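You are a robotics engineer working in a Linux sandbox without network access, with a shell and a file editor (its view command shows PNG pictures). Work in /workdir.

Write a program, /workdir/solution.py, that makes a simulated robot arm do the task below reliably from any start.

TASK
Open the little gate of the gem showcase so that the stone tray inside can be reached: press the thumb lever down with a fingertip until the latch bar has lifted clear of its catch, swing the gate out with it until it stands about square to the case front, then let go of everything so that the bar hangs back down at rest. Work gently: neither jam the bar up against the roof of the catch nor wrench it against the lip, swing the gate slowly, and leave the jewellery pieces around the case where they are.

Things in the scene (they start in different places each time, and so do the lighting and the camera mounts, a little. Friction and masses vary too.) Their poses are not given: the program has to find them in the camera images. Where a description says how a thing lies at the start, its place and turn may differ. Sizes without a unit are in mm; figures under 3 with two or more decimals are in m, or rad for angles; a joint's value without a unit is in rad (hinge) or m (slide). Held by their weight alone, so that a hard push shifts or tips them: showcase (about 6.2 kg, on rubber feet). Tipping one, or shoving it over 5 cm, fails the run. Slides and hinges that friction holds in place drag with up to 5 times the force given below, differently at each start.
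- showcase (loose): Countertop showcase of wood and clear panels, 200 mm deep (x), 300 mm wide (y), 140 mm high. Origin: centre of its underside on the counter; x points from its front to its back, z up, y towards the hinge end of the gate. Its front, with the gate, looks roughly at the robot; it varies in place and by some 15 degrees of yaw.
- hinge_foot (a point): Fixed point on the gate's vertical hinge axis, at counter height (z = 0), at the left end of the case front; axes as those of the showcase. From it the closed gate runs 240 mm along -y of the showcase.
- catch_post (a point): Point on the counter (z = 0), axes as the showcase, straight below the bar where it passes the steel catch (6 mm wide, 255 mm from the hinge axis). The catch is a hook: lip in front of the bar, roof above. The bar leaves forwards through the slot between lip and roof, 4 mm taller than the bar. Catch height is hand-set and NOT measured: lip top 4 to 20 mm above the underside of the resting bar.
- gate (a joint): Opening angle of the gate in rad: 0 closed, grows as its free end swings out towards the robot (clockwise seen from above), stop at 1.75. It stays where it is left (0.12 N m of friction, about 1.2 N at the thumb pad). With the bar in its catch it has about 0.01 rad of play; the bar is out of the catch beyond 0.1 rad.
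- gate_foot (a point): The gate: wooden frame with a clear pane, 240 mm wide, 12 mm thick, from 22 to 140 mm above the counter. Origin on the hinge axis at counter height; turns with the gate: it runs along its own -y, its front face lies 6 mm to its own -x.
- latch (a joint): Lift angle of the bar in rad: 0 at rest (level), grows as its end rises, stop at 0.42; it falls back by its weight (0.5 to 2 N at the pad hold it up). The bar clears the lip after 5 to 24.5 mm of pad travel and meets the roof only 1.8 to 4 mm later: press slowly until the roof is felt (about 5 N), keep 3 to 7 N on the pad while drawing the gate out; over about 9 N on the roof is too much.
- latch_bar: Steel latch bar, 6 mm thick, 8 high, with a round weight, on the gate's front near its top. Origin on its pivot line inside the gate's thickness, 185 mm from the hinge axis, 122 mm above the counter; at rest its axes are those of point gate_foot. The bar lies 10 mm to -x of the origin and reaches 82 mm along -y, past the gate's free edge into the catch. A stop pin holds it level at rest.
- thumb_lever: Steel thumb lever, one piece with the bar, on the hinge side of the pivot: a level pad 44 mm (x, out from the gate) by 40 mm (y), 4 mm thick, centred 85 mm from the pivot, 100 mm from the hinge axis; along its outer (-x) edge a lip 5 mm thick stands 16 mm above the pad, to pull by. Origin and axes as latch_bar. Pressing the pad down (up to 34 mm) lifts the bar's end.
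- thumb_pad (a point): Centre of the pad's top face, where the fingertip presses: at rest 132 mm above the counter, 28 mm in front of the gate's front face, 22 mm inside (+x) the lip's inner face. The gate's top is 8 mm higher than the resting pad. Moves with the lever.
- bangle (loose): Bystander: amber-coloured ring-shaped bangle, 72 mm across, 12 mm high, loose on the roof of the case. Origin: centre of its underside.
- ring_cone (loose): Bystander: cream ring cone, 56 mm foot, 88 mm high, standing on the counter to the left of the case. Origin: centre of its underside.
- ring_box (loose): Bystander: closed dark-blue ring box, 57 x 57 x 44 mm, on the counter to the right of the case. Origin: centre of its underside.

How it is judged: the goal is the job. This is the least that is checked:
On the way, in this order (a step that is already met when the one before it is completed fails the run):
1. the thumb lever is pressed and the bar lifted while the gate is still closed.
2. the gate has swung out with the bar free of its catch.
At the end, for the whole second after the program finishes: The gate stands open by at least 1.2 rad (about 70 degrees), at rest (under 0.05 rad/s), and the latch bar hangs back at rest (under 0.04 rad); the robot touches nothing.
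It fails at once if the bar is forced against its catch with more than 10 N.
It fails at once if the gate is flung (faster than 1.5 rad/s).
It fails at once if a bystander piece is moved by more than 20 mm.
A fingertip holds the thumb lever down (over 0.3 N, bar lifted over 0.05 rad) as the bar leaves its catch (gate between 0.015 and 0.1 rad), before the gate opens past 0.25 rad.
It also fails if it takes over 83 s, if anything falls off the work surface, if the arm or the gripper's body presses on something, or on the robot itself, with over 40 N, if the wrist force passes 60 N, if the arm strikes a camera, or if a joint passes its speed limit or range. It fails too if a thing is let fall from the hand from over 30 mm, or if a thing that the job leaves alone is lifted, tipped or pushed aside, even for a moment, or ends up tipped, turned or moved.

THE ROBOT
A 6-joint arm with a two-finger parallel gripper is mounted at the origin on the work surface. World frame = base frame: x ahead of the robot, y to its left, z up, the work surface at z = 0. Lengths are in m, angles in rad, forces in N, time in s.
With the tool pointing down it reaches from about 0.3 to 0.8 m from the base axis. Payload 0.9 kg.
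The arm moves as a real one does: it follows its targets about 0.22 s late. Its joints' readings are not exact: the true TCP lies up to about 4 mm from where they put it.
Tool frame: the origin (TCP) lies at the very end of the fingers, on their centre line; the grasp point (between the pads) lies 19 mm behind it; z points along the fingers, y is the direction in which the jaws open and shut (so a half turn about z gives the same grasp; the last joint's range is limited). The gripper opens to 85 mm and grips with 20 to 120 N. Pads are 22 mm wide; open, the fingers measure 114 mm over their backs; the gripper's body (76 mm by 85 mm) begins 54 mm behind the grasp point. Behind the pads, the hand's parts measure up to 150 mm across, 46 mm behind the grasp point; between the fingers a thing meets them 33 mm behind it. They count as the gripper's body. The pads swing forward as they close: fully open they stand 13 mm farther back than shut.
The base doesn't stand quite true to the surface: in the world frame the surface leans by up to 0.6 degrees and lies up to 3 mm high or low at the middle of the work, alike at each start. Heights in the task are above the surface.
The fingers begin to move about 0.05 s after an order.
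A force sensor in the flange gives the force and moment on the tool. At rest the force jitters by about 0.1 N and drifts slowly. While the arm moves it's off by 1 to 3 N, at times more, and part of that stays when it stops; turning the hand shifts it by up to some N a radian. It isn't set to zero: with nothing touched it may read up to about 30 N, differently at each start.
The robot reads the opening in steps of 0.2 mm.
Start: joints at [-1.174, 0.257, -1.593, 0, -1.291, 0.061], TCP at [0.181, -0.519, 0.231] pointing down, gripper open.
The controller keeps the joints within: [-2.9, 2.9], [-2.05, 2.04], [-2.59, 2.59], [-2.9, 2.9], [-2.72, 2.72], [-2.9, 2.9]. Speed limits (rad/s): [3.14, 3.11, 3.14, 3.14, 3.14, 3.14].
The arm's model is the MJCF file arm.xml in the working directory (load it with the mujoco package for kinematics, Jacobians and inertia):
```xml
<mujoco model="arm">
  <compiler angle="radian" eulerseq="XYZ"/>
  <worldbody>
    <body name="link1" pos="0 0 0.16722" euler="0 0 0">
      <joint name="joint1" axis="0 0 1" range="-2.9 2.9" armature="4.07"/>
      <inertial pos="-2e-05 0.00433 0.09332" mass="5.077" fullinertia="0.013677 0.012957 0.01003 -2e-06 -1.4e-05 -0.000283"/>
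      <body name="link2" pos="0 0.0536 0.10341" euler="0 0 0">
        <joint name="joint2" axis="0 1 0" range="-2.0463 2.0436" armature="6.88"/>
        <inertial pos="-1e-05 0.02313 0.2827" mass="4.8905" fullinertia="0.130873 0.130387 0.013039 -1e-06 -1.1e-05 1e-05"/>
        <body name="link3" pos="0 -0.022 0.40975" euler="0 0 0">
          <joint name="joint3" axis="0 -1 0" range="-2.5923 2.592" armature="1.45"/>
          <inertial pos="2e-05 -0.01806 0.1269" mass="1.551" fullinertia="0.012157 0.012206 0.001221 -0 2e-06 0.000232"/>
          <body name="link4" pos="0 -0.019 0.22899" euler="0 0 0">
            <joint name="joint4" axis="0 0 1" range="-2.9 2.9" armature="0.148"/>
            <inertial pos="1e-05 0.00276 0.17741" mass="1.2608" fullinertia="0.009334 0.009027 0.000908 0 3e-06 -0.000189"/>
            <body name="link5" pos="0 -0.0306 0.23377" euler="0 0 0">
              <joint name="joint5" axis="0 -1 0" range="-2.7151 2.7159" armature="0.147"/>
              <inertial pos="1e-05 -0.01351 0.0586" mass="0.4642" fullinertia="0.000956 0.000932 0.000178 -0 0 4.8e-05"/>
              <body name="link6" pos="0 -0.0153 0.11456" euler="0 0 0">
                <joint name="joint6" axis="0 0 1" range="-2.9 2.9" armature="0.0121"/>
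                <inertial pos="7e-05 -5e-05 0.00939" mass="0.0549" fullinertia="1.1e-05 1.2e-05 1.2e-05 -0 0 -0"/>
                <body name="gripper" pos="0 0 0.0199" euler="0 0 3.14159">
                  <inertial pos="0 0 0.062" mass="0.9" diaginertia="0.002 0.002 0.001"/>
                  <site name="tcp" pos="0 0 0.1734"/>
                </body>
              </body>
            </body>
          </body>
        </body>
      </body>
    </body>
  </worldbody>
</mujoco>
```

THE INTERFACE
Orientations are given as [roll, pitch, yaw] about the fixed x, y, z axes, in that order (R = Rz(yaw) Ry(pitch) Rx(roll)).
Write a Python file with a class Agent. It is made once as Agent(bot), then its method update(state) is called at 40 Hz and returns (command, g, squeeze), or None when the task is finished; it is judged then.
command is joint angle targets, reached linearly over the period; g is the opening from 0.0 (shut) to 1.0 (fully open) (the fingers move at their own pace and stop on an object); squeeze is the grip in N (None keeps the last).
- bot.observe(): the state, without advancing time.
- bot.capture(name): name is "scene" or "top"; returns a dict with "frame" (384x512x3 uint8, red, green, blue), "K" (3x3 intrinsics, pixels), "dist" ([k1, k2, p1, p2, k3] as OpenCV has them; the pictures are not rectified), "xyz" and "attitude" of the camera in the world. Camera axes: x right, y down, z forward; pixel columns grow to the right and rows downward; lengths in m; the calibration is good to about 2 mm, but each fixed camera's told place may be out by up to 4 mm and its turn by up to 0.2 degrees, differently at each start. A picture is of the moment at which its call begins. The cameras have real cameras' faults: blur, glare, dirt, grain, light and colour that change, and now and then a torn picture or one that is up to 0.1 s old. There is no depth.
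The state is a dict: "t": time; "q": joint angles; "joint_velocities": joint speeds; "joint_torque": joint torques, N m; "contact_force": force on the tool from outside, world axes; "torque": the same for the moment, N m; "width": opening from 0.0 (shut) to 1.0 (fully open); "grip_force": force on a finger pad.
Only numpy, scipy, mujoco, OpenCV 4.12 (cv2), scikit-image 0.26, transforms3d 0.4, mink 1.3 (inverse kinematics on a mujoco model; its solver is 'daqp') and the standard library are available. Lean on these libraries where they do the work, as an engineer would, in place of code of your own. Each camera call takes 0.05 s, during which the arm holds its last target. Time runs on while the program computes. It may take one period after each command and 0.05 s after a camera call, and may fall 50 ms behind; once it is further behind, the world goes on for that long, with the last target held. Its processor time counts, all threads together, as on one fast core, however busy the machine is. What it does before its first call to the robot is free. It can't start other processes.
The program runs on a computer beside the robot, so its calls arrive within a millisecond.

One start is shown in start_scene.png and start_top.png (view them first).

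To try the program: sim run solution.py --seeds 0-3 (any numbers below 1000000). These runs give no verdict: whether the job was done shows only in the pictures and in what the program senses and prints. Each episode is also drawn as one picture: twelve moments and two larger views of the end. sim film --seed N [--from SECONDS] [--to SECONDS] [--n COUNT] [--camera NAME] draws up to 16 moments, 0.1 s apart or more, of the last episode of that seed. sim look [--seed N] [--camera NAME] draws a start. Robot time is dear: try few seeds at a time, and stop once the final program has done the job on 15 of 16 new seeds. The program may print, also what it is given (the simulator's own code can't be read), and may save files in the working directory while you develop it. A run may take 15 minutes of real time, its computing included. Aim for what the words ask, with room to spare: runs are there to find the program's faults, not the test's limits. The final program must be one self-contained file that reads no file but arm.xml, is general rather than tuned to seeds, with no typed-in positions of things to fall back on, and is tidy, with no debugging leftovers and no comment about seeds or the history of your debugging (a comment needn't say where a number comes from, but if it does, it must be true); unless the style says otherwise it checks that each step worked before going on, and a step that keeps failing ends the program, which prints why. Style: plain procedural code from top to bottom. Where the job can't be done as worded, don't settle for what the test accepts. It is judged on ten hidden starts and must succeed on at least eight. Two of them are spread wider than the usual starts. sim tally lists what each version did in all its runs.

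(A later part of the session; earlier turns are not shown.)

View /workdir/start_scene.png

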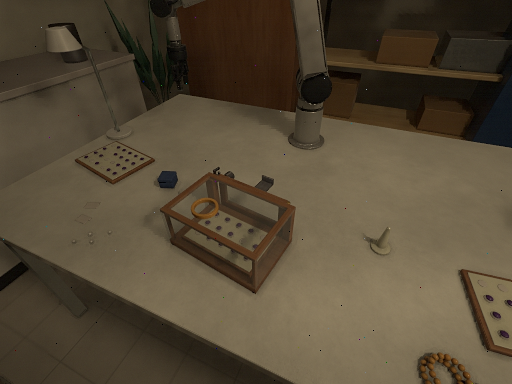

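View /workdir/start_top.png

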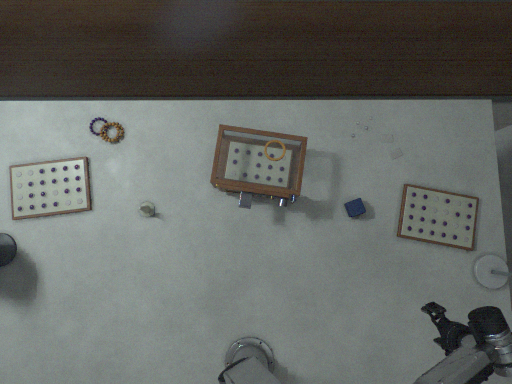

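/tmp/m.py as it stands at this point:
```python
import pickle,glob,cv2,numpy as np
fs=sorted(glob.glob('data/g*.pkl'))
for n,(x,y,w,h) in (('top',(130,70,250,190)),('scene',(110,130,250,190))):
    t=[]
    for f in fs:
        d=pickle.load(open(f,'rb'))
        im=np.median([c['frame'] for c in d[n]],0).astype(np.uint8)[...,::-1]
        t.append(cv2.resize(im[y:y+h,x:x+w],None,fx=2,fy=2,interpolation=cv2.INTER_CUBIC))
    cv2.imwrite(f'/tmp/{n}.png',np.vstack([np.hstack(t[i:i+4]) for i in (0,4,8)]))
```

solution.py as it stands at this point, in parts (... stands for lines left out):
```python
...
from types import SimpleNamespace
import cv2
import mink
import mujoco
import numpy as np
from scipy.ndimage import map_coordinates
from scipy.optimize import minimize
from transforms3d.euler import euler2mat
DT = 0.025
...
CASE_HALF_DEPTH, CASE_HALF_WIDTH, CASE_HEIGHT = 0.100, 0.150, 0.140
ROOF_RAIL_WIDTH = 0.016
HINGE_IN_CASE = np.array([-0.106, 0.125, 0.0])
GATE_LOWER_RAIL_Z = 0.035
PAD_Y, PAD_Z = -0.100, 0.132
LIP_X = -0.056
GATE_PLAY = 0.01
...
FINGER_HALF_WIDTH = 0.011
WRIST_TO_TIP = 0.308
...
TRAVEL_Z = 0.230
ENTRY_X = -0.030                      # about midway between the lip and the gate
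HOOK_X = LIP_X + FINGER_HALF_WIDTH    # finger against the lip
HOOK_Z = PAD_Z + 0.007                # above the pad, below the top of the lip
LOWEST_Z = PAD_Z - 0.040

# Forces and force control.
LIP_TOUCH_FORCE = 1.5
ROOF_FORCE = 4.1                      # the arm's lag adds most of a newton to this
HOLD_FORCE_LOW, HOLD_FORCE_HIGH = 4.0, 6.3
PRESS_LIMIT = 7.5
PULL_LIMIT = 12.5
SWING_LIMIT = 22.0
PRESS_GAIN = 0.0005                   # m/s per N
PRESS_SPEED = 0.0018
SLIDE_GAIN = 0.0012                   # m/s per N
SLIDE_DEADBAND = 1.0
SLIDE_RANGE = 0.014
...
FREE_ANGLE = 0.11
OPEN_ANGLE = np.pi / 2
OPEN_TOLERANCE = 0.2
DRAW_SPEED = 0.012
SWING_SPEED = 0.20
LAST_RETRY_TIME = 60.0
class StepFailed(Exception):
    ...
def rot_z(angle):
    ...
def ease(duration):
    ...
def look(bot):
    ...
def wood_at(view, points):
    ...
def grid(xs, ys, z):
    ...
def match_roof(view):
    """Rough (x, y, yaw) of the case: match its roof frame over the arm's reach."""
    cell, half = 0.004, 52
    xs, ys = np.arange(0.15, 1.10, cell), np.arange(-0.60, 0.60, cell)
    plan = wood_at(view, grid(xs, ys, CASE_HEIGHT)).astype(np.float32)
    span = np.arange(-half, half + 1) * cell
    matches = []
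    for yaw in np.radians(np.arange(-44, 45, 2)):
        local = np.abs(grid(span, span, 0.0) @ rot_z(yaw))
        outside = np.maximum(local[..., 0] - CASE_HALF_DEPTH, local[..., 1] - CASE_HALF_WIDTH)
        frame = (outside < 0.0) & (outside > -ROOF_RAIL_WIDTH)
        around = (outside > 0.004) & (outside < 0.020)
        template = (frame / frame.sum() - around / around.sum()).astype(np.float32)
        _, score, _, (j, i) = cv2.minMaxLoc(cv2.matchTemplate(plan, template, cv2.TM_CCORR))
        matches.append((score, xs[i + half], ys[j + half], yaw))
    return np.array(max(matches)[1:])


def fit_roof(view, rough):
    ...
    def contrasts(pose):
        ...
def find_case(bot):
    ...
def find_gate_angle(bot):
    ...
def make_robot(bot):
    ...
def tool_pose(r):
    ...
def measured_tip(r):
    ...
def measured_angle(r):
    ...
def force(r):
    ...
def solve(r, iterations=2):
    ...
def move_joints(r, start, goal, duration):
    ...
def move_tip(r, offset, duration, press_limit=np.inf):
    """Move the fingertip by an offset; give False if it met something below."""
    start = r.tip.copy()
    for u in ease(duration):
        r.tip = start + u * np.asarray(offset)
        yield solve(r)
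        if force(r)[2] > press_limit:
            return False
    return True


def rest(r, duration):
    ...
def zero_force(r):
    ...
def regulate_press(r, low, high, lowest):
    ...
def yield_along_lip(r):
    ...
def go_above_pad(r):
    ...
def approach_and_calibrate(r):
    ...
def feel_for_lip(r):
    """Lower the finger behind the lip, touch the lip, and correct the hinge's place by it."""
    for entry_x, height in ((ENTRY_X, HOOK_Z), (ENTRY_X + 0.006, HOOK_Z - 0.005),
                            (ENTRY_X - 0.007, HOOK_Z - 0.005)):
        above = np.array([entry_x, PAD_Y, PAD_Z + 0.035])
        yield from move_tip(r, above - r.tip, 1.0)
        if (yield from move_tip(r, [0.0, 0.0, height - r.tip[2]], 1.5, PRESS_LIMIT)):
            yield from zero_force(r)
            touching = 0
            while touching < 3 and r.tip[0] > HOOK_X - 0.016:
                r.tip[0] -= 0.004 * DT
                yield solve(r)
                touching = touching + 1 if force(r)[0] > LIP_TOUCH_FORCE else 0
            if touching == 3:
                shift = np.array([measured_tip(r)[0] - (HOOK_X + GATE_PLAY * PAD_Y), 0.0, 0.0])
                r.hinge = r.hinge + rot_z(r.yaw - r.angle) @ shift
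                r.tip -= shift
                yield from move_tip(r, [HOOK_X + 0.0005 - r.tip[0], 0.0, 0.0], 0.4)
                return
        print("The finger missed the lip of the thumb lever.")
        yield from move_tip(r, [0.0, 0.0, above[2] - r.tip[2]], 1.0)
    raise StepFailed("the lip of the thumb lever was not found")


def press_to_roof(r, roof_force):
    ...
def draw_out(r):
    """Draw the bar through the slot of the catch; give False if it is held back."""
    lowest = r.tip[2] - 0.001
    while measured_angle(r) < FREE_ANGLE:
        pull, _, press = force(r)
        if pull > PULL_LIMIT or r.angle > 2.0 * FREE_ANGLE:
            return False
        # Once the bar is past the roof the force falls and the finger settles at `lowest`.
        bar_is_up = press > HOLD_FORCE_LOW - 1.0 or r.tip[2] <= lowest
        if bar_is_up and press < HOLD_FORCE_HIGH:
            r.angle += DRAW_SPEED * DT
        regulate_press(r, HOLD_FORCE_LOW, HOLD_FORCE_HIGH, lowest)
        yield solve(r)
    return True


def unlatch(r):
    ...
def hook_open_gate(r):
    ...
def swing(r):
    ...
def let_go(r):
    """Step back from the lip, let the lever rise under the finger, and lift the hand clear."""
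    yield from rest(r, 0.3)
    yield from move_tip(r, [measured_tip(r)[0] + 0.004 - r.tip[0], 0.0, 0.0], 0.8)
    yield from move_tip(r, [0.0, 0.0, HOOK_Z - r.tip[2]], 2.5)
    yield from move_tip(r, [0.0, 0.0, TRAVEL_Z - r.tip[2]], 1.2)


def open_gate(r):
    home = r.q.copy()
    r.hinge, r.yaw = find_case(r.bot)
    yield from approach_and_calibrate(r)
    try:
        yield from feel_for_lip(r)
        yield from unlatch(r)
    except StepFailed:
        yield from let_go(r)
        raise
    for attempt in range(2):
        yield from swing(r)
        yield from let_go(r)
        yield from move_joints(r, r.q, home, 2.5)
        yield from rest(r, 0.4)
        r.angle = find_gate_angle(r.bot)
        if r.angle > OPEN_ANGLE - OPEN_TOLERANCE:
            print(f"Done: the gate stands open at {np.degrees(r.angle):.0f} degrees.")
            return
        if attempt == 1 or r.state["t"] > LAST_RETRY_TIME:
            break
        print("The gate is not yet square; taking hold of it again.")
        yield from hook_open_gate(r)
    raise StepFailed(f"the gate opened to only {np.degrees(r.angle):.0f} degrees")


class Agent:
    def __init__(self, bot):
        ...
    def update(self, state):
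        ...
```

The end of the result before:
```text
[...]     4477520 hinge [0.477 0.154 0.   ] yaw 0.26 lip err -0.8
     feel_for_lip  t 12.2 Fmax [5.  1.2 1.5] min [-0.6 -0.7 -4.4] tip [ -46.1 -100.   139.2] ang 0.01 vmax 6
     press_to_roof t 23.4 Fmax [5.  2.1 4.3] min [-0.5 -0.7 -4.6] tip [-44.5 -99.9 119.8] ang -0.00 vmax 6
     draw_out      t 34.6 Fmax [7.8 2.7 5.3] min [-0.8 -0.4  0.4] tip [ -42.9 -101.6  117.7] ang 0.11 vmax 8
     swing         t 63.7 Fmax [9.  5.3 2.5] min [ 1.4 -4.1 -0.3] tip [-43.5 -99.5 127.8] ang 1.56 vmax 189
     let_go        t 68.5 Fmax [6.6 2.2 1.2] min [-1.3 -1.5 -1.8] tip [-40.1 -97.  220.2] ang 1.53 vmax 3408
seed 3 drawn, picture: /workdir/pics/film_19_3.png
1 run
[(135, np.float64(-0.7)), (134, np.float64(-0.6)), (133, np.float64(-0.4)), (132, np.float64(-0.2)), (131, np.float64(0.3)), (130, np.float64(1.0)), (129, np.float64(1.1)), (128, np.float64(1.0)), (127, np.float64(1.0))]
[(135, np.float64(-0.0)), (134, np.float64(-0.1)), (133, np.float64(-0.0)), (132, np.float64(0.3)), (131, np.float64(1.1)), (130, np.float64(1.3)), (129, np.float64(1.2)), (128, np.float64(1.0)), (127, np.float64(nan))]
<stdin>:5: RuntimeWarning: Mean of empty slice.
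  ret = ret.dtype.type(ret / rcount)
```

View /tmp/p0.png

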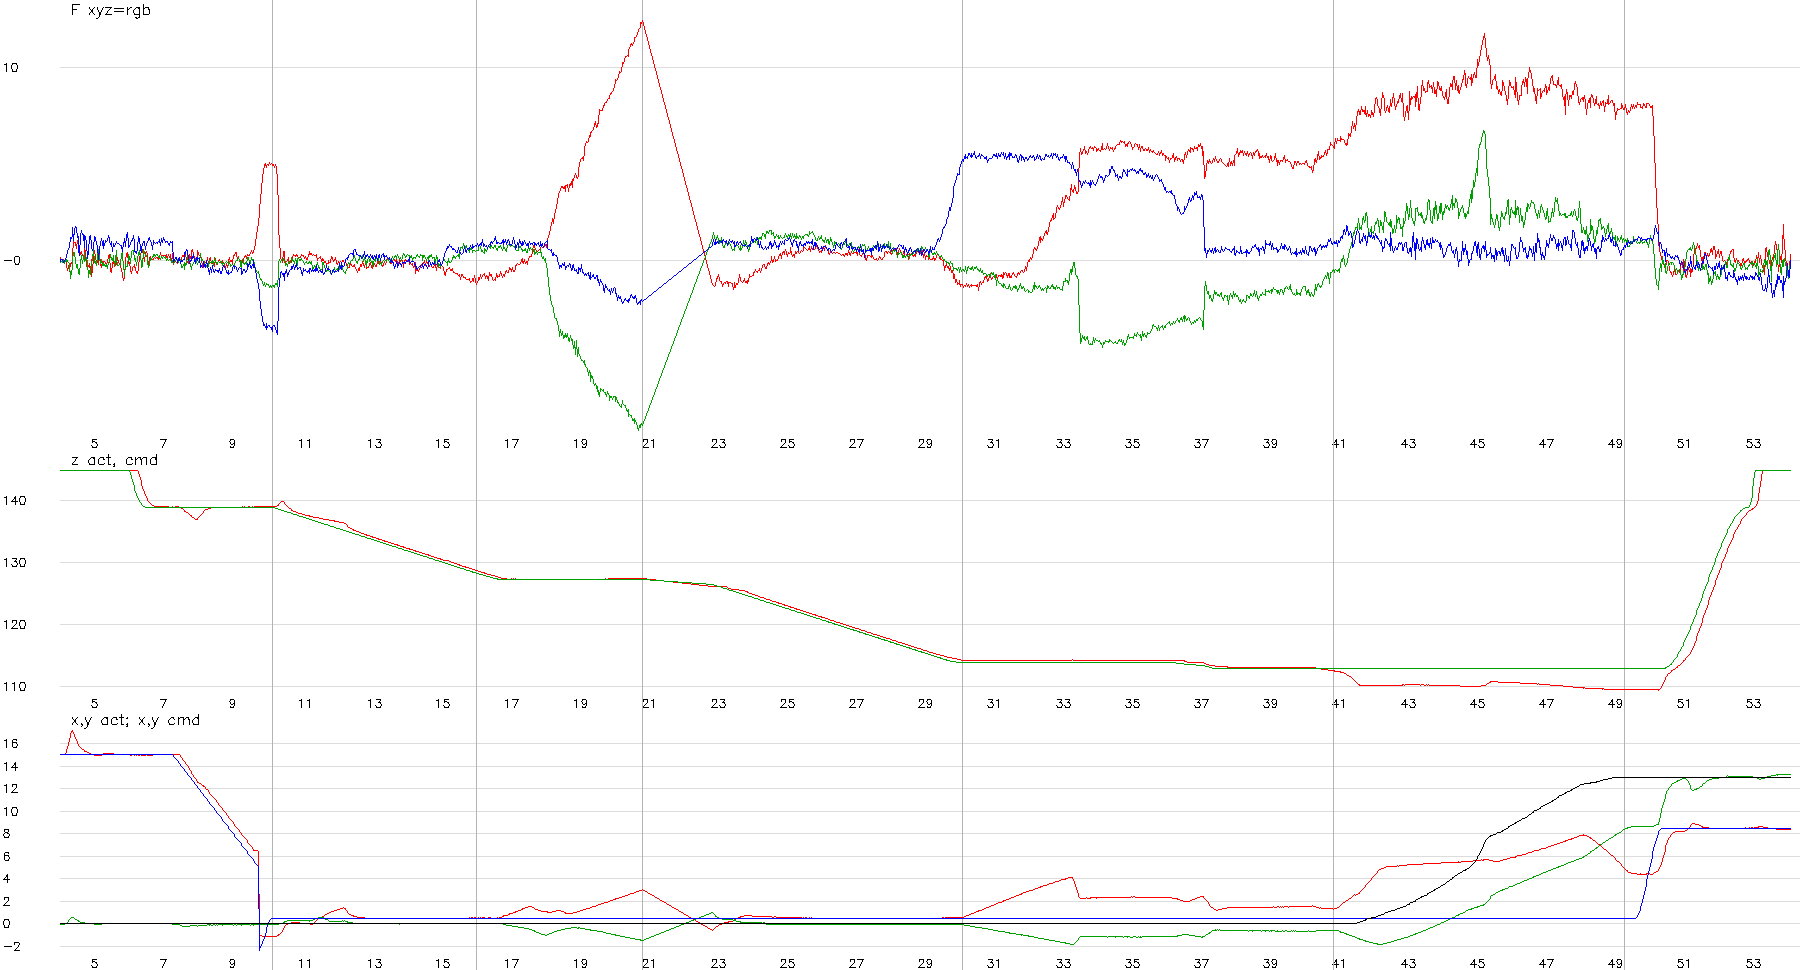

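```bash
cd /workdir; python - <<'E'
s=open('solution.py').read()
def rep(o,n):
    global s
    assert s.count(o)==1,o; s=s.replace(o,n)
rep('''    try:
        yield from feel_for_lip(r)
''','''    yield from feel_for_lip(r)
    try:
''')
rep("[0.0, 0.0, HOOK_Z - r.tip[2]], 2.5)","[0.0, 0.0, max(HOOK_Z - r.tip[2], 0.0)], 2.5)")
rep('''                r.tip -= shift
''','''                r.tip -= shift
                print(f"Lip felt {1000 * shift[0]:+.1f} mm from where the camera put it.")
''')
rep('''    lowest = r.tip[2] - 0.001
''','''    lowest, peak = r.tip[2] - 0.001, np.zeros(3)
''')
rep('''        pull, _, press = force(r)
''','''        pull, _, press = force(r)
        peak = np.maximum(peak, force(r))
''')
rep('''        yield solve(r)
    return True


def unlatch''','''        yield solve(r)
    print(f"Bar out of the catch, with the pad {1000 * (PAD_Z - lowest):.0f} mm down; "
          f"peak press {peak[2]:.1f} N, peak pull {peak[0]:.1f} N.")
    return True


def unlatch''')
open('solution.py','w').write(s)
E
sim run solution.py --seeds 100-107
```

```text
seed 100: ran (59.14 s, 0.17 s of it while the program computed)
  peaks (forces smoothed over 0.04 s; joint_speed as a share of its limit): {'wrist_N': 6.96, 'joint_speed': 0.35}
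  printed:
    Lip felt +3.2 mm from where the camera put it.
    Bar out of the catch, with the pad 27 mm down; peak press 5.7 N, peak pull 5.0 N.
    Done: the gate stands open at 87 degrees.
seed 101: ran (54.18 s, 0.07 s of it while the program computed)
  peaks (forces smoothed over 0.04 s; joint_speed as a share of its limit): {'wrist_N': 9.45, 'joint_speed': 0.37}
  printed:
    Lip felt +1.4 mm from where the camera put it.
    Bar out of the catch, with the pad 19 mm down; peak press 5.4 N, peak pull 5.3 N.
    Done: the gate stands open at 92 degrees.
seed 102: ran (57.98 s, 0.11 s of it while the program computed)
  peaks (forces smoothed over 0.04 s; joint_speed as a share of its limit): {'wrist_N': 10.6, 'joint_speed': 0.38}
  printed:
    Lip felt -2.8 mm from where the camera put it.
    Bar out of the catch, with the pad 24 mm down; peak press 5.4 N, peak pull 5.2 N.
    Done: the gate stands open at 92 degrees.
seed 103: ran (61.23 s, 0.15 s of it while the program computed)
  peaks (forces smoothed over 0.04 s; joint_speed as a share of its limit): {'wrist_N': 15.03, 'joint_speed': 0.23}
  printed:
    Lip felt -2.4 mm from where the camera put it.
    Bar out of the catch, with the pad 30 mm down; peak press 5.8 N, peak pull 6.1 N.
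    Done: the gate stands open at 93 degrees.
seed 104: ran (52.8 s, 0.1 s of it while the program computed)
  peaks (forces smoothed over 0.04 s; joint_speed as a share of its limit): {'wrist_N': 9.48, 'joint_speed': 0.4}
  printed:
    Lip felt +5.1 mm from where the camera put it.
    Bar out of the catch, with the pad 18 mm down; peak press 5.7 N, peak pull 5.8 N.
    Done: the gate stands open at 93 degrees.
seed 105: ran (56.25 s, 0.07 s of it while the program computed)
  peaks (forces smoothed over 0.04 s; joint_speed as a share of its limit): {'wrist_N': 10.89, 'joint_speed': 0.33}
  printed:
    Lip felt -2.8 mm from where the camera put it.
    Bar out of the catch, with the pad 21 mm down; peak press 5.4 N, peak pull 6.6 N.
    Done: the gate stands open at 93 degrees.
seed 106: ran (60.23 s, 0.07 s of it while the program computed)
  peaks (forces smoothed over 0.04 s; joint_speed as a share of its limit): {'wrist_N': 6.92, 'joint_speed': 0.35}
  printed:
    Lip felt +0.4 mm from where the camera put it.
    Bar out of the catch, with the pad 29 mm down; peak press 5.5 N, peak pull 4.0 N.
    Done: the gate stands open at 91 degrees.
seed 107: ran (54.42 s, 0.07 s of it while the program computed)
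  peaks (forces smoothed over 0.04 s; joint_speed as a share of its limit): {'wrist_N': 8.91, 'joint_speed': 0.32}
  printed:
    Lip felt +3.4 mm from where the camera put it.
    Bar out of the catch, with the pad 20 mm down; peak press 5.4 N, peak pull 7.1 N.
    Done: the gate stands open at 88 degrees.
seed 100 drawn, picture: /workdir/pics/film_27_100.png
seed 101 drawn, picture: /workdir/pics/film_27_101.png
seed 102 drawn, picture: /workdir/pics/film_27_102.png
seed 103 drawn, picture: /workdir/pics/film_27_103.png
seed 104 drawn, picture: /workdir/pics/film_27_104.png
seed 105 drawn, picture: /workdir/pics/film_27_105.png
seed 106 drawn, picture: /workdir/pics/film_27_106.png
seed 107 drawn, picture: /workdir/pics/film_27_107.png
8 run
```

View /workdir/pics/film_27_103.png

```bash
cd /workdir; sim run solution.py --seeds 108-115; python - <<'E'
import cv2,glob,numpy as np
fs=sorted(glob.glob('pics/film_*_1[01][0-9].png'),key=lambda f:f[-7:])
t=[]
for f in fs:
    im=cv2.imread(f); a=np.hstack([im[775:1055,130:470],im[775:1055,720:1140]]).copy(); cv2.putText(a,f[-7:-4],(5,20),0,.7,(0,255,255),2); t.append(a)
for k in (0,1): cv2.imwrite(f'/tmp/e{k}.png',np.vstack([np.hstack(t[i:i+2]) for i in range(8*k,8*k+8,2)]))
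E
```

View /tmp/e0.png

View /tmp/e1.png

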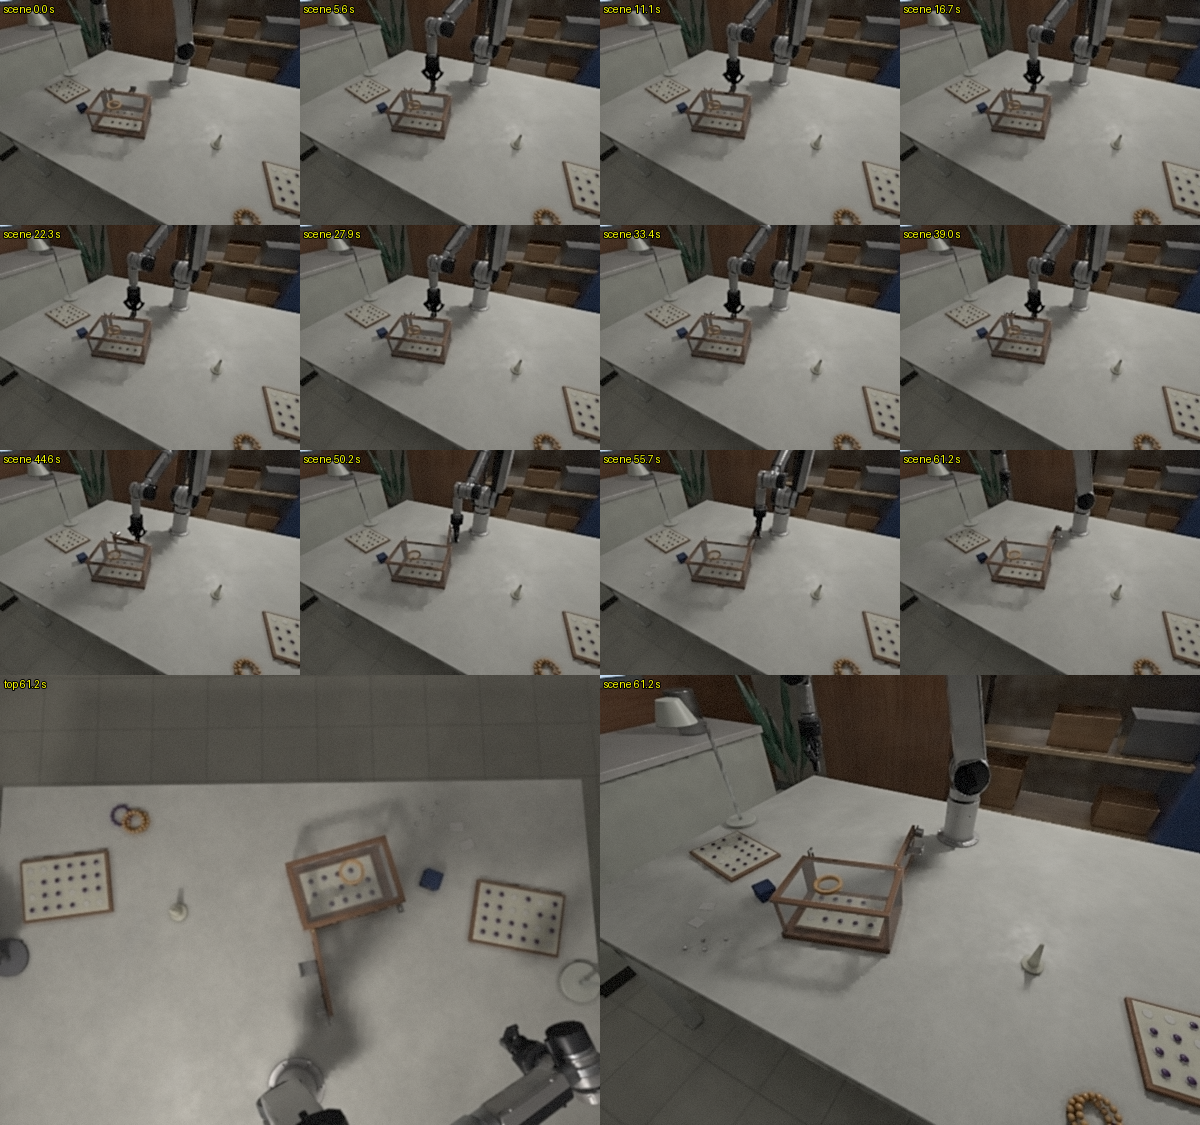

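```text
seed 108: ran (52.38 s, 0.13 s of it while the program computed)
  peaks (forces smoothed over 0.04 s; joint_speed as a share of its limit): {'wrist_N': 7.98, 'joint_speed': 0.44}
  printed:
    Lip felt +1.7 mm from where the camera put it.
    Bar out of the catch, with the pad 16 mm down; peak press 5.5 N, peak pull 5.2 N.
    Done: the gate stands open at 89 degrees.
seed 109: ran (55.52 s, 0.14 s of it while the program computed)
  peaks (forces smoothed over 0.04 s; joint_speed as a share of its limit): {'wrist_N': 7.18, 'joint_speed': 0.34}
  printed:
    Lip felt +2.7 mm from where the camera put it.
    Bar out of the catch, with the pad 21 mm down; peak press 5.7 N, peak pull 4.9 N.
    Done: the gate stands open at 88 degrees.
seed 110: ran (51.8 s, 0.07 s of it while the program computed)
  peaks (forces smoothed over 0.04 s; joint_speed as a share of its limit): {'wrist_N': 9.02, 'joint_speed': 0.33}
  printed:
    Lip felt +7.7 mm from where the camera put it.
    Bar out of the catch, with the pad 16 mm down; peak press 5.8 N, peak pull 5.1 N.
    Done: the gate stands open at 89 degrees.
seed 111: ran (58.23 s, 0.11 s of it while the program computed)
  peaks (forces smoothed over 0.04 s; joint_speed as a share of its limit): {'wrist_N': 9.36, 'joint_speed': 0.28}
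  printed:
    Lip felt +2.0 mm from where the camera put it.
    Bar out of the catch, with the pad 24 mm down; peak press 5.5 N, peak pull 6.0 N.
    Done: the gate stands open at 88 degrees.
seed 112: ran (51.4 s, 0.12 s of it while the program computed)
  peaks (forces smoothed over 0.04 s; joint_speed as a share of its limit): {'wrist_N': 11.53, 'joint_speed': 0.41}
  printed:
    Lip felt +2.3 mm from where the camera put it.
    Bar out of the catch, with the pad 14 mm down; peak press 5.5 N, peak pull 6.1 N.
    Done: the gate stands open at 89 degrees.
seed 113: ran (57.03 s, 0.05 s of it while the program computed)
  peaks (forces smoothed over 0.04 s; joint_speed as a share of its limit): {'wrist_N': 9.66, 'joint_speed': 0.32}
  printed:
    Lip felt -3.7 mm from where the camera put it.
    Bar out of the catch, with the pad 21 mm down; peak press 5.4 N, peak pull 4.6 N.
    Done: the gate stands open at 91 degrees.
seed 114: ran (56.15 s)
  peaks (forces smoothed over 0.04 s; joint_speed as a share of its limit): {'wrist_N': 8.27, 'joint_speed': 0.31}
  printed:
    Lip felt +2.5 mm from where the camera put it.
    Bar out of the catch, with the pad 23 mm down; peak press 5.4 N, peak pull 7.4 N.
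    Done: the gate stands open at 89 degrees.
seed 115: ran (52.87 s, 0.12 s of it while the program computed)
  peaks (forces smoothed over 0.04 s; joint_speed as a share of its limit): {'wrist_N': 10.21, 'joint_speed': 0.27}
  printed:
    Lip felt +2.6 mm from where the camera put it.
    Bar out of the catch, with the pad 13 mm down; peak press 5.6 N, peak pull 5.5 N.
    Done: the gate stands open at 94 degrees.
seed 108 drawn, picture: /workdir/pics/film_35_108.png
seed 109 drawn, picture: /workdir/pics/film_35_109.png
seed 110 drawn, picture: /workdir/pics/film_35_110.png
seed 111 drawn, picture: /workdir/pics/film_35_111.png
seed 112 drawn, picture: /workdir/pics/film_35_112.png
seed 113 drawn, picture: /workdir/pics/film_35_113.png
seed 114 drawn, picture: /workdir/pics/film_35_114.png
seed 115 drawn, picture: /workdir/pics/film_35_115.png
8 run
```

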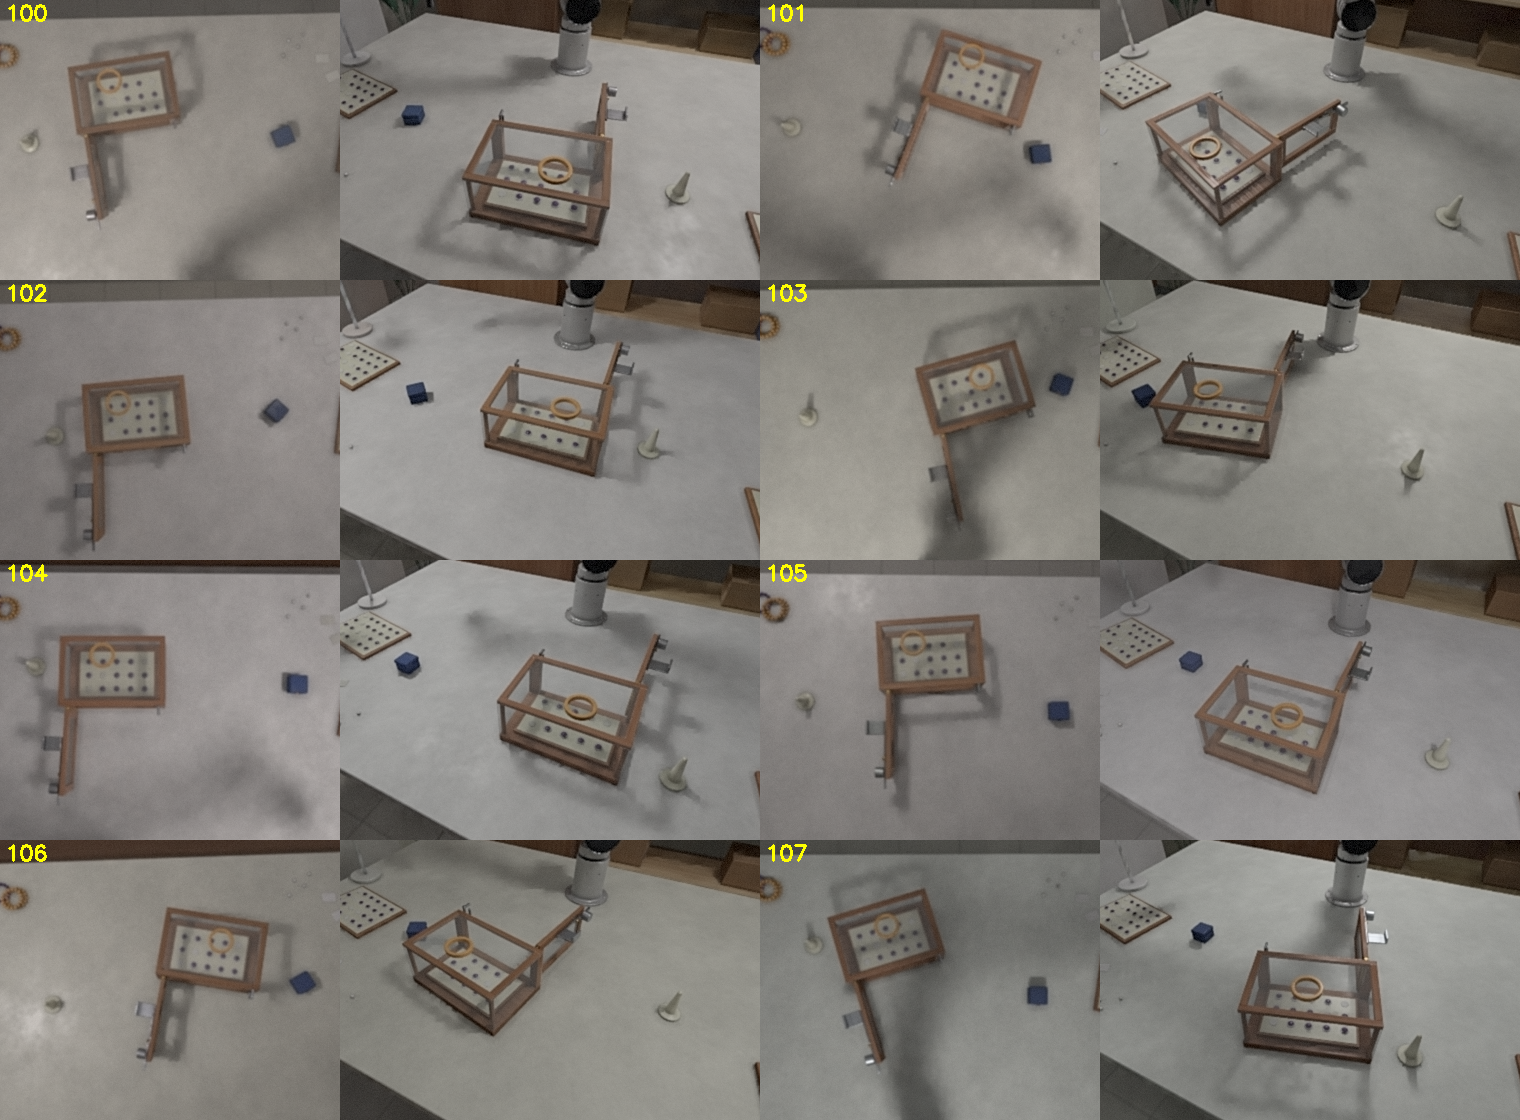

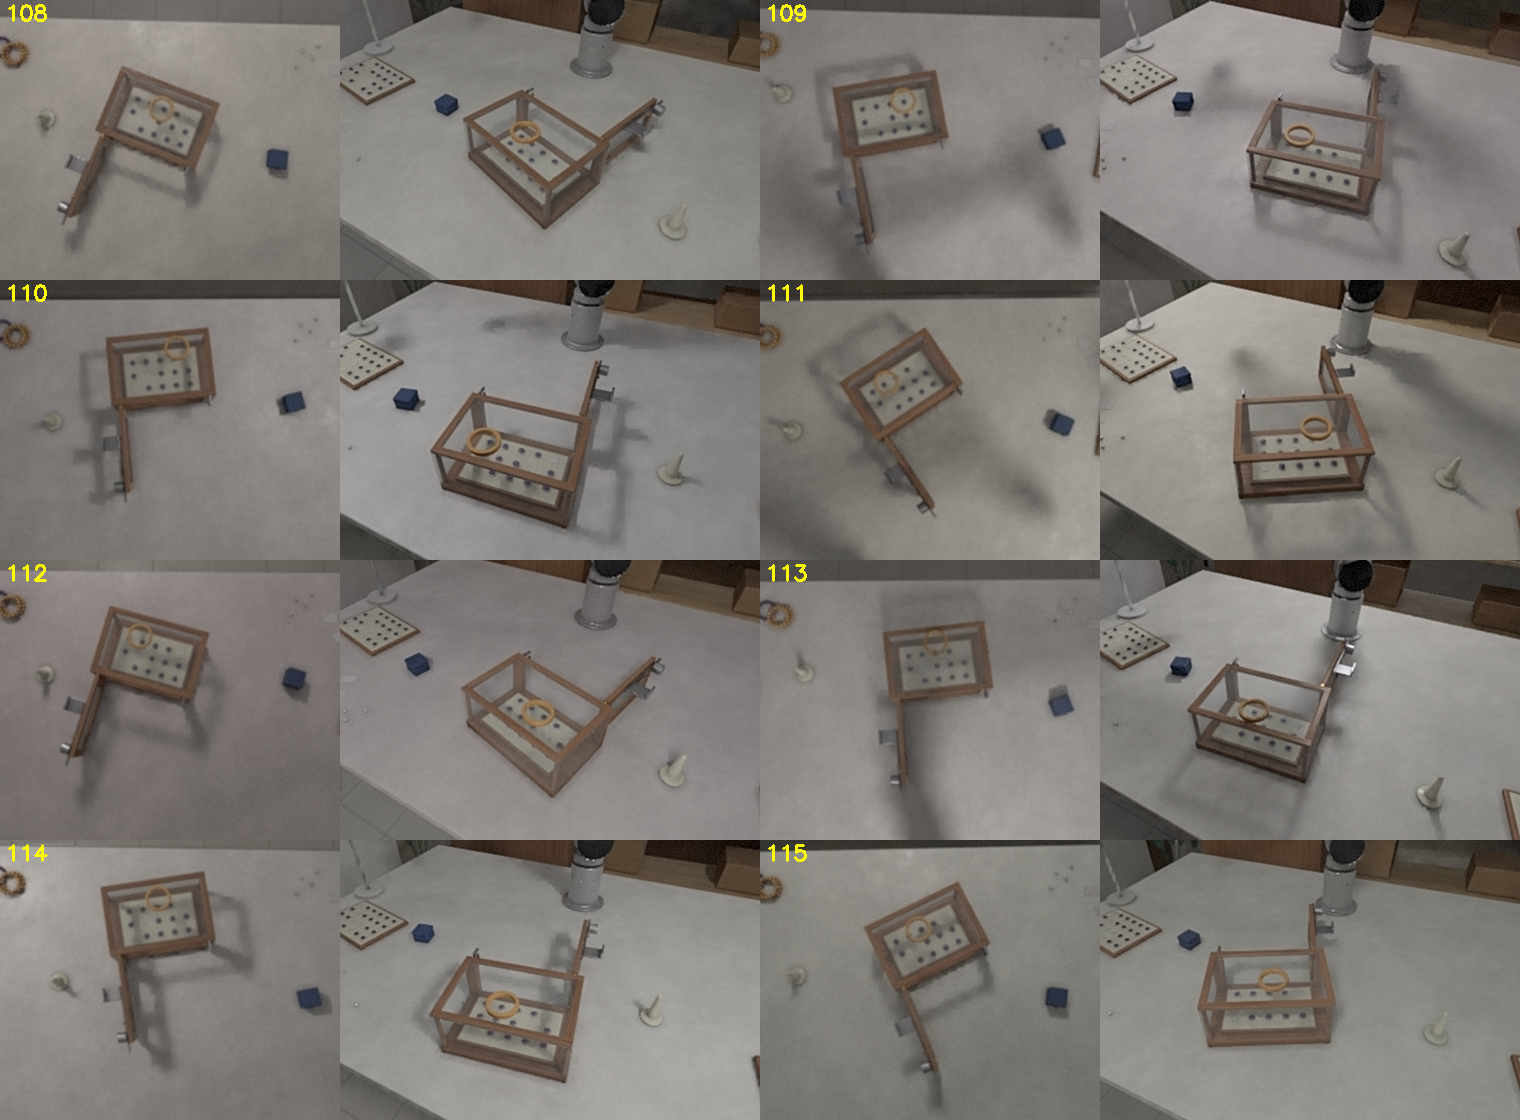

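```bash
cd /workdir; cp solution.py /tmp/tested.py; sed -i 's/np.arange(-44, 45, 2)/np.arange(-60, 61, 2)/; s/adds most of a newton to this/adds about 1 N to this/' solution.py; diff /tmp/tested.py solution.py
python - <<'E'
import sys; sys.path.insert(0,'/tmp')
import solution as S,tested as T,pickle,glob,numpy as np,itertools
views=[]
for f in sorted(glob.glob('data/g*.pkl')):
    it=iter(pickle.load(open(f,'rb'))['top'])
    class B: capture=staticmethod(lambda n:next(it))
    views.append(S.look(B))
for f in glob.glob('data/V*.pkl'): views+=pickle.load(open(f,'rb'))['v']
print(len(views),'views, same rough pose:',all(np.allclose(S.match_roof(v),T.match_roof(v)) for v in views))
class B: observe=staticmethod(lambda:{'q':np.array([-1.174,.257,-1.593,0,-1.291,.061])})
Q=[]
for x,y,yaw in itertools.product((.53,.65,.76),(-.2,0,.2),(-.6,0,.8)):
    r=S.make_robot(B); r.yaw=yaw; r.hinge=np.array([x,y,0])+S.rot_z(yaw)@S.HINGE_IN_CASE
    try:
        Q+=list(S.go_above_pad(r))
        for z in np.linspace(.23,.1,30): r.tip[2]=z; Q.append(S.solve(r))
        for a in np.linspace(0,1.57,100): r.angle=a; Q.append(S.solve(r))
    except S.StepFailed as e: print(x,y,yaw,round(r.angle,2),e)
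print(np.min(Q,0).round(2),np.max(Q,0).round(2))
E
sim run solution.py --seeds 116-117; sim tally solution.py | tail -15; cat solution.py | sed -n 150,400p
```

```text
45c45
< ROOF_FORCE = 4.1                      # the arm's lag adds most of a newton to this
---
> ROOF_FORCE = 4.1                      # the arm's lag adds about 1 N to this
113c113
<     for yaw in np.radians(np.arange(-44, 45, 2)):
---
>     for yaw in np.radians(np.arange(-60, 61, 2)):
24 views, same rough pose: True
0.53 0.2 -0.6 1.47 the thumb lever is out of the arm's reach
[-1.17 -0.27 -2.43 -0.   -1.46 -1.32] [ 0.9   1.03 -0.69  0.   -0.91  2.9 ]
seed 116: ran (55.88 s, 0.16 s of it while the program computed)
  peaks (forces smoothed over 0.04 s; joint_speed as a share of its limit): {'wrist_N': 11.14, 'joint_speed': 0.34}
  printed:
    Lip felt +2.0 mm from where the camera put it.
    Bar out of the catch, with the pad 21 mm down; peak press 5.4 N, peak pull 6.1 N.
    Done: the gate stands open at 91 degrees.
seed 117: ran (56.12 s, 0.17 s of it while the program computed)
  peaks (forces smoothed over 0.04 s; joint_speed as a share of its limit): {'wrist_N': 12.05, 'joint_speed': 0.31}
  printed:
    Lip felt +2.0 mm from where the camera put it.
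    Bar out of the catch, with the pad 22 mm down; peak press 5.3 N, peak pull 7.1 N.
    Done: the gate stands open at 92 degrees.
seed 116 drawn, picture: /workdir/pics/film_37_116.png
seed 117 drawn, picture: /workdir/pics/film_37_117.png
2 run
version 1, grab.py: 12 runs, on seeds 0-11; peak wrist force 0 N, highest fall 0 mm, largest shift of a thing to be left alone 0 mm
version 2, exp1.py: 1 runs, on seeds 0; peak wrist force 22 N, highest fall 0 mm, largest shift of a thing to be left alone 0 mm
version 3, dev.py: 1 runs, on seeds 0; peak wrist force 10 N, highest fall 0 mm, largest shift of a thing to be left alone 0 mm
version 4, dev.py: 3 runs, on seeds 0-2; peak wrist force 12 N, highest fall 0 mm, largest shift of a thing to be left alone 0 mm
version 5, dev.py: 1 runs, on seeds 1; peak wrist force 15 N, highest fall 0 mm, largest shift of a thing to be left alone 0 mm
version 6, dev.py: 1 runs, on seeds 3; peak wrist force 10 N, highest fall 0 mm, largest shift of a thing to be left alone 0 mm
version 7, solution.py: 16 runs, on seeds 100-115; peak wrist force 15 N, highest fall 0 mm, largest shift of a thing to be left alone 0 mm
version 8, solution.py as it stands: 2 runs, on seeds 116-117; peak wrist force 12 N, highest fall 0 mm, largest shift of a thing to be left alone 0 mm


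def find_gate_angle(bot):
    """Opening angle at which the gate's two wooden rails stand out from the counter."""
    hinge, yaw = find_case(bot)
    lengths = -np.linspace(0.08, 0.23, 30)
    rails = np.stack([grid([-0.025, 0.0, 0.025], lengths, z)
                      for z in (CASE_HEIGHT, GATE_LOWER_RAIL_Z)])
    angles = np.arange(0.2, 1.9, 0.005)
    points = np.stack([hinge + rails @ rot_z(yaw - angle).T for angle in angles])
    for _ in range(3):
        wood = wood_at(look(bot), points).mean(axis=-1)
        contrast = (wood[..., 1] - wood[..., ::2].mean(axis=-1)) @ [0.75, 0.25]
        if contrast.max() > 0.06:
            return angles[contrast.argmax()]
    raise StepFailed("no open gate is to be seen in the top camera")


# ---------------------------------------------------------------- arm

def make_robot(bot):
    """The record that all steps share."""
    state = bot.observe()
    return SimpleNamespace(
        bot=bot, state=state,
        arm=mink.Configuration(mujoco.MjModel.from_xml_path("arm.xml")),
        task=mink.FrameTask("tcp", "site", position_cost=1.0, orientation_cost=0.3),
        q=np.array(state["q"]),           # last joint target
        hinge=None, yaw=None,             # where the case stands
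        angle=0.0, tip=np.zeros(3),       # target: gate angle, fingertip in that gate frame
        fixed_bias=np.zeros(3), turning_bias=np.zeros(3))


def tool_pose(r):
    """Measured place and yaw of the fingertip in the world."""
    r.arm.update(np.array(r.state["q"]))
    pose = r.arm.get_transform_frame_to_world("tcp", "site")
    return pose.translation(), pose.rotation().compute_yaw_radians()


def measured_tip(r):
    return (tool_pose(r)[0] - r.hinge) @ rot_z(r.yaw - r.angle)


def measured_angle(r):
    """Gate angle that follows from the fingertip's place, if it is against the lip."""
    x, y, _ = measured_tip(r)
    return r.angle + np.arctan2(-x, -y) - np.arctan2(-HOOK_X, -y)


def force(r):
    """Force on the finger in the gate's frame: x resists the pull, z the press."""
    bias = r.fixed_bias + rot_z(tool_pose(r)[1]) @ r.turning_bias
    return (r.state["contact_force"] - bias) @ rot_z(r.yaw - r.angle)


def solve(r, iterations=2):
    """Joint target for r.tip and r.angle, with the fingers down and the jaws along the gate.

    Shoulder and elbow stick and then jump when they reverse, which would upset the
    press on the lever. So the hand starts with a slight outward lean, and the wrist
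    takes this out as the gate comes to FREE_ANGLE, while those two stand still.
    """
    place = r.hinge + rot_z(r.yaw - r.angle) @ r.tip
    upright_place = r.hinge + rot_z(r.yaw - max(r.angle, FREE_ANGLE)) @ r.tip
    reach = np.hypot(*place[:2])
    lean = (reach - np.hypot(*upright_place[:2])) / WRIST_TO_TIP
    turn = (mink.SO3.exp(lean * np.array([place[1], -place[0], 0.0]) / reach)
            @ mink.SO3.from_rpy_radians(np.pi, 0.0, r.yaw - r.angle))
    r.task.set_target(mink.SE3.from_rotation_and_translation(turn, place))
    r.arm.update(r.q)
    for _ in range(iterations):
        r.arm.integrate_inplace(mink.solve_ik(r.arm, [r.task], 1.0, "daqp", damping=1e-6), 1.0)
    if np.linalg.norm(r.task.compute_error(r.arm)) > 0.002:
        raise StepFailed("the thumb lever is out of the arm's reach")
    r.q = r.arm.q
    return r.q


def move_joints(r, start, goal, duration):
    for u in ease(duration):
        r.q = start + u * (goal - start)
        yield r.q


def move_tip(r, offset, duration, press_limit=np.inf):
    """Move the fingertip by an offset; give False if it met something below."""
    start = r.tip.copy()
    for u in ease(duration):
        r.tip = start + u * np.asarray(offset)
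        yield solve(r)
        if force(r)[2] > press_limit:
            return False
    return True


def rest(r, duration):
    """Stand still; give the mean raw force over the second half of the time."""
    readings = []
    for _ in range(round(duration / DT)):
        yield r.q
        readings.append(r.state["contact_force"])
    return np.mean(readings[len(readings) // 2:], axis=0)


def zero_force(r):
    reading = yield from rest(r, 0.8)
    r.fixed_bias = reading - rot_z(tool_pose(r)[1]) @ r.turning_bias


def regulate_press(r, low, high, lowest):
    """One period of height control that brings the press force between low and high."""
    press = force(r)[2]
    excess = press - np.clip(press, low, high)
    speed = np.clip(PRESS_GAIN * excess, -PRESS_SPEED, 2.0 * PRESS_SPEED)
    r.tip[2] = max(r.tip[2] + speed * DT, lowest)


def yield_along_lip(r):
    """One period of giving way along the lip, so that friction there can't bind the gate."""
    drag = force(r)[1]
    excess = drag - np.clip(drag, -SLIDE_DEADBAND, SLIDE_DEADBAND)
    r.tip[1] = np.clip(r.tip[1] + SLIDE_GAIN * excess * DT,
                       PAD_Y - SLIDE_RANGE, PAD_Y + SLIDE_RANGE)


# ---------------------------------------------------------------- steps

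def go_above_pad(r):
    start = r.q.copy()
    r.tip = np.array([ENTRY_X, PAD_Y, TRAVEL_Z])
    r.q[[0, 5]] = 0.0, r.angle - r.yaw
    yield from move_joints(r, start, solve(r, iterations=30), 2.5)


def approach_and_calibrate(r):
    """Go above the pad; readings at two yaws give the sensor bias that turns with the hand."""
    first = yield from rest(r, 0.4)
    first_yaw = tool_pose(r)[1]
    yield from go_above_pad(r)
    yield from rest(r, 0.3)
    second = yield from rest(r, 0.6)
    turn = (rot_z(tool_pose(r)[1]) - rot_z(first_yaw))[:2, :2]
    r.turning_bias[:2] = np.linalg.solve(turn, (second - first)[:2])
    r.fixed_bias = second - rot_z(tool_pose(r)[1]) @ r.turning_bias
    if r.state["width"] > 0.05:
        raise StepFailed("the gripper did not close")


def feel_for_lip(r):
    """Lower the finger behind the lip, touch the lip, and correct the hinge's place by it."""
    for entry_x, height in ((ENTRY_X, HOOK_Z), (ENTRY_X + 0.006, HOOK_Z - 0.005),
                            (ENTRY_X - 0.007, HOOK_Z - 0.005)):
        above = np.array([entry_x, PAD_Y, PAD_Z + 0.035])
        yield from move_tip(r, above - r.tip, 1.0)
        if (yield from move_tip(r, [0.0, 0.0, height - r.tip[2]], 1.5, PRESS_LIMIT)):
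            yield from zero_force(r)
            touching = 0
            while touching < 3 and r.tip[0] > HOOK_X - 0.016:
                r.tip[0] -= 0.004 * DT
                yield solve(r)
                touching = touching + 1 if force(r)[0] > LIP_TOUCH_FORCE else 0
            if touching == 3:
                shift = np.array([measured_tip(r)[0] - (HOOK_X + GATE_PLAY * PAD_Y), 0.0, 0.0])
                r.hinge = r.hinge + rot_z(r.yaw - r.angle) @ shift
                r.tip -= shift
                print(f"Lip felt {1000 * shift[0]:+.1f} mm from where the camera put it.")
                yield from move_tip(r, [HOOK_X + 0.0005 - r.tip[0], 0.0, 0.0], 0.4)
                return
        print("The finger missed the lip of the thumb lever.")
        yield from move_tip(r, [0.0, 0.0, above[2] - r.tip[2]], 1.0)
    raise StepFailed("the lip of the thumb lever was not found")


def press_to_roof(r, roof_force):
    """Press the pad slowly until the bar is felt against the roof of the catch."""
    pressing = 0
    while pressing < 4:
        if r.tip[2] <= LOWEST_Z:
            raise StepFailed("the roof of the catch was not felt within the lever's travel")
        regulate_press(r, roof_force + 0.6, HOLD_FORCE_HIGH, LOWEST_Z)
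        yield solve(r)
        pressing = pressing + 1 if force(r)[2] > roof_force else 0


def draw_out(r):
    """Draw the bar through the slot of the catch; give False if it is held back."""
    lowest, peak = r.tip[2] - 0.001, np.zeros(3)
    while measured_angle(r) < FREE_ANGLE:
        pull, _, press = force(r)
        peak = np.maximum(peak, force(r))
        if pull > PULL_LIMIT or r.angle > 2.0 * FREE_ANGLE:
            return False
        # Once the bar is past the roof the force falls and the finger settles at `lowest`.
        bar_is_up = press > HOLD_FORCE_LOW - 1.0 or r.tip[2] <= lowest
        if bar_is_up and press < HOLD_FORCE_HIGH:
            r.angle += DRAW_SPEED * DT
        regulate_press(r, HOLD_FORCE_LOW, HOLD_FORCE_HIGH, lowest)
        yield solve(r)
    print(f"Bar out of the catch, with the pad {1000 * (PAD_Z - lowest):.0f} mm down; "
          f"peak press {peak[2]:.1f} N, peak pull {peak[0]:.1f} N.")
    return True


def unlatch(r):
    for roof_force in (ROOF_FORCE, ROOF_FORCE + 0.7):
        yield from press_to_roof(r, roof_force)
        if (yield from draw_out(r)):
            return
        print("The bar is held back in its catch.")
        stuck_at = r.angle
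        for u in ease(2.0):
            r.angle = (1.0 - u) * stuck_at
            regulate_press(r, 0.0, HOLD_FORCE_HIGH, LOWEST_Z)
            yield solve(r)
    raise StepFailed("the bar does not come out of its catch")


def hook_open_gate(r):
    """Put the finger back behind the lip of a gate that already stands partly open."""
    yield from go_above_pad(r)
    if not (yield from move_tip(r, [0.0, 0.0, PAD_Z + 0.003 - r.tip[2]], 2.5, PRESS_LIMIT)):
        yield from let_go(r)
        raise StepFailed("the finger met something on its way down to the thumb lever")
    yield from move_tip(r, [HOOK_X - r.tip[0], 0.0, 0.0], 2.0)


def swing(r):
    """Carry the gate round to square, with the hand turning along."""
    lowest, speed = r.tip[2], DRAW_SPEED
    while r.angle < OPEN_ANGLE:
        if np.linalg.norm(force(r)) > SWING_LIMIT:
            print("The gate resists the swing.")
            return
        braking_speed = np.sqrt(2.0 * 0.15 * (OPEN_ANGLE - r.angle))
        speed = min(speed + 0.15 * DT, SWING_SPEED, braking_speed)
        r.angle += speed * DT
        regulate_press(r, HOLD_FORCE_LOW, HOLD_FORCE_HIGH, lowest)
        yield_along_lip(r)
        yield solve(r)


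def let_go(r):
    """Step back from the lip, let the lever rise under the finger, and lift the hand clear."""
    yield from rest(r, 0.3)
    yield from move_tip(r, [measured_tip(r)[0] + 0.004 - r.tip[0], 0.0, 0.0], 0.8)
    yield from move_tip(r, [0.0, 0.0, max(HOOK_Z - r.tip[2], 0.0)], 2.5)
    yield from move_tip(r, [0.0, 0.0, TRAVEL_Z - r.tip[2]], 1.2)


def open_gate(r):
```

```bash
cd /workdir; rm -rf dev.py mkdev.py exp1.py grab.py vis.py plot.py plot2.py data __pycache__; python -B -c "import solution"; ls
```

```text
arm.xml
pics
solution.py
start_scene.png
start_top.png
```

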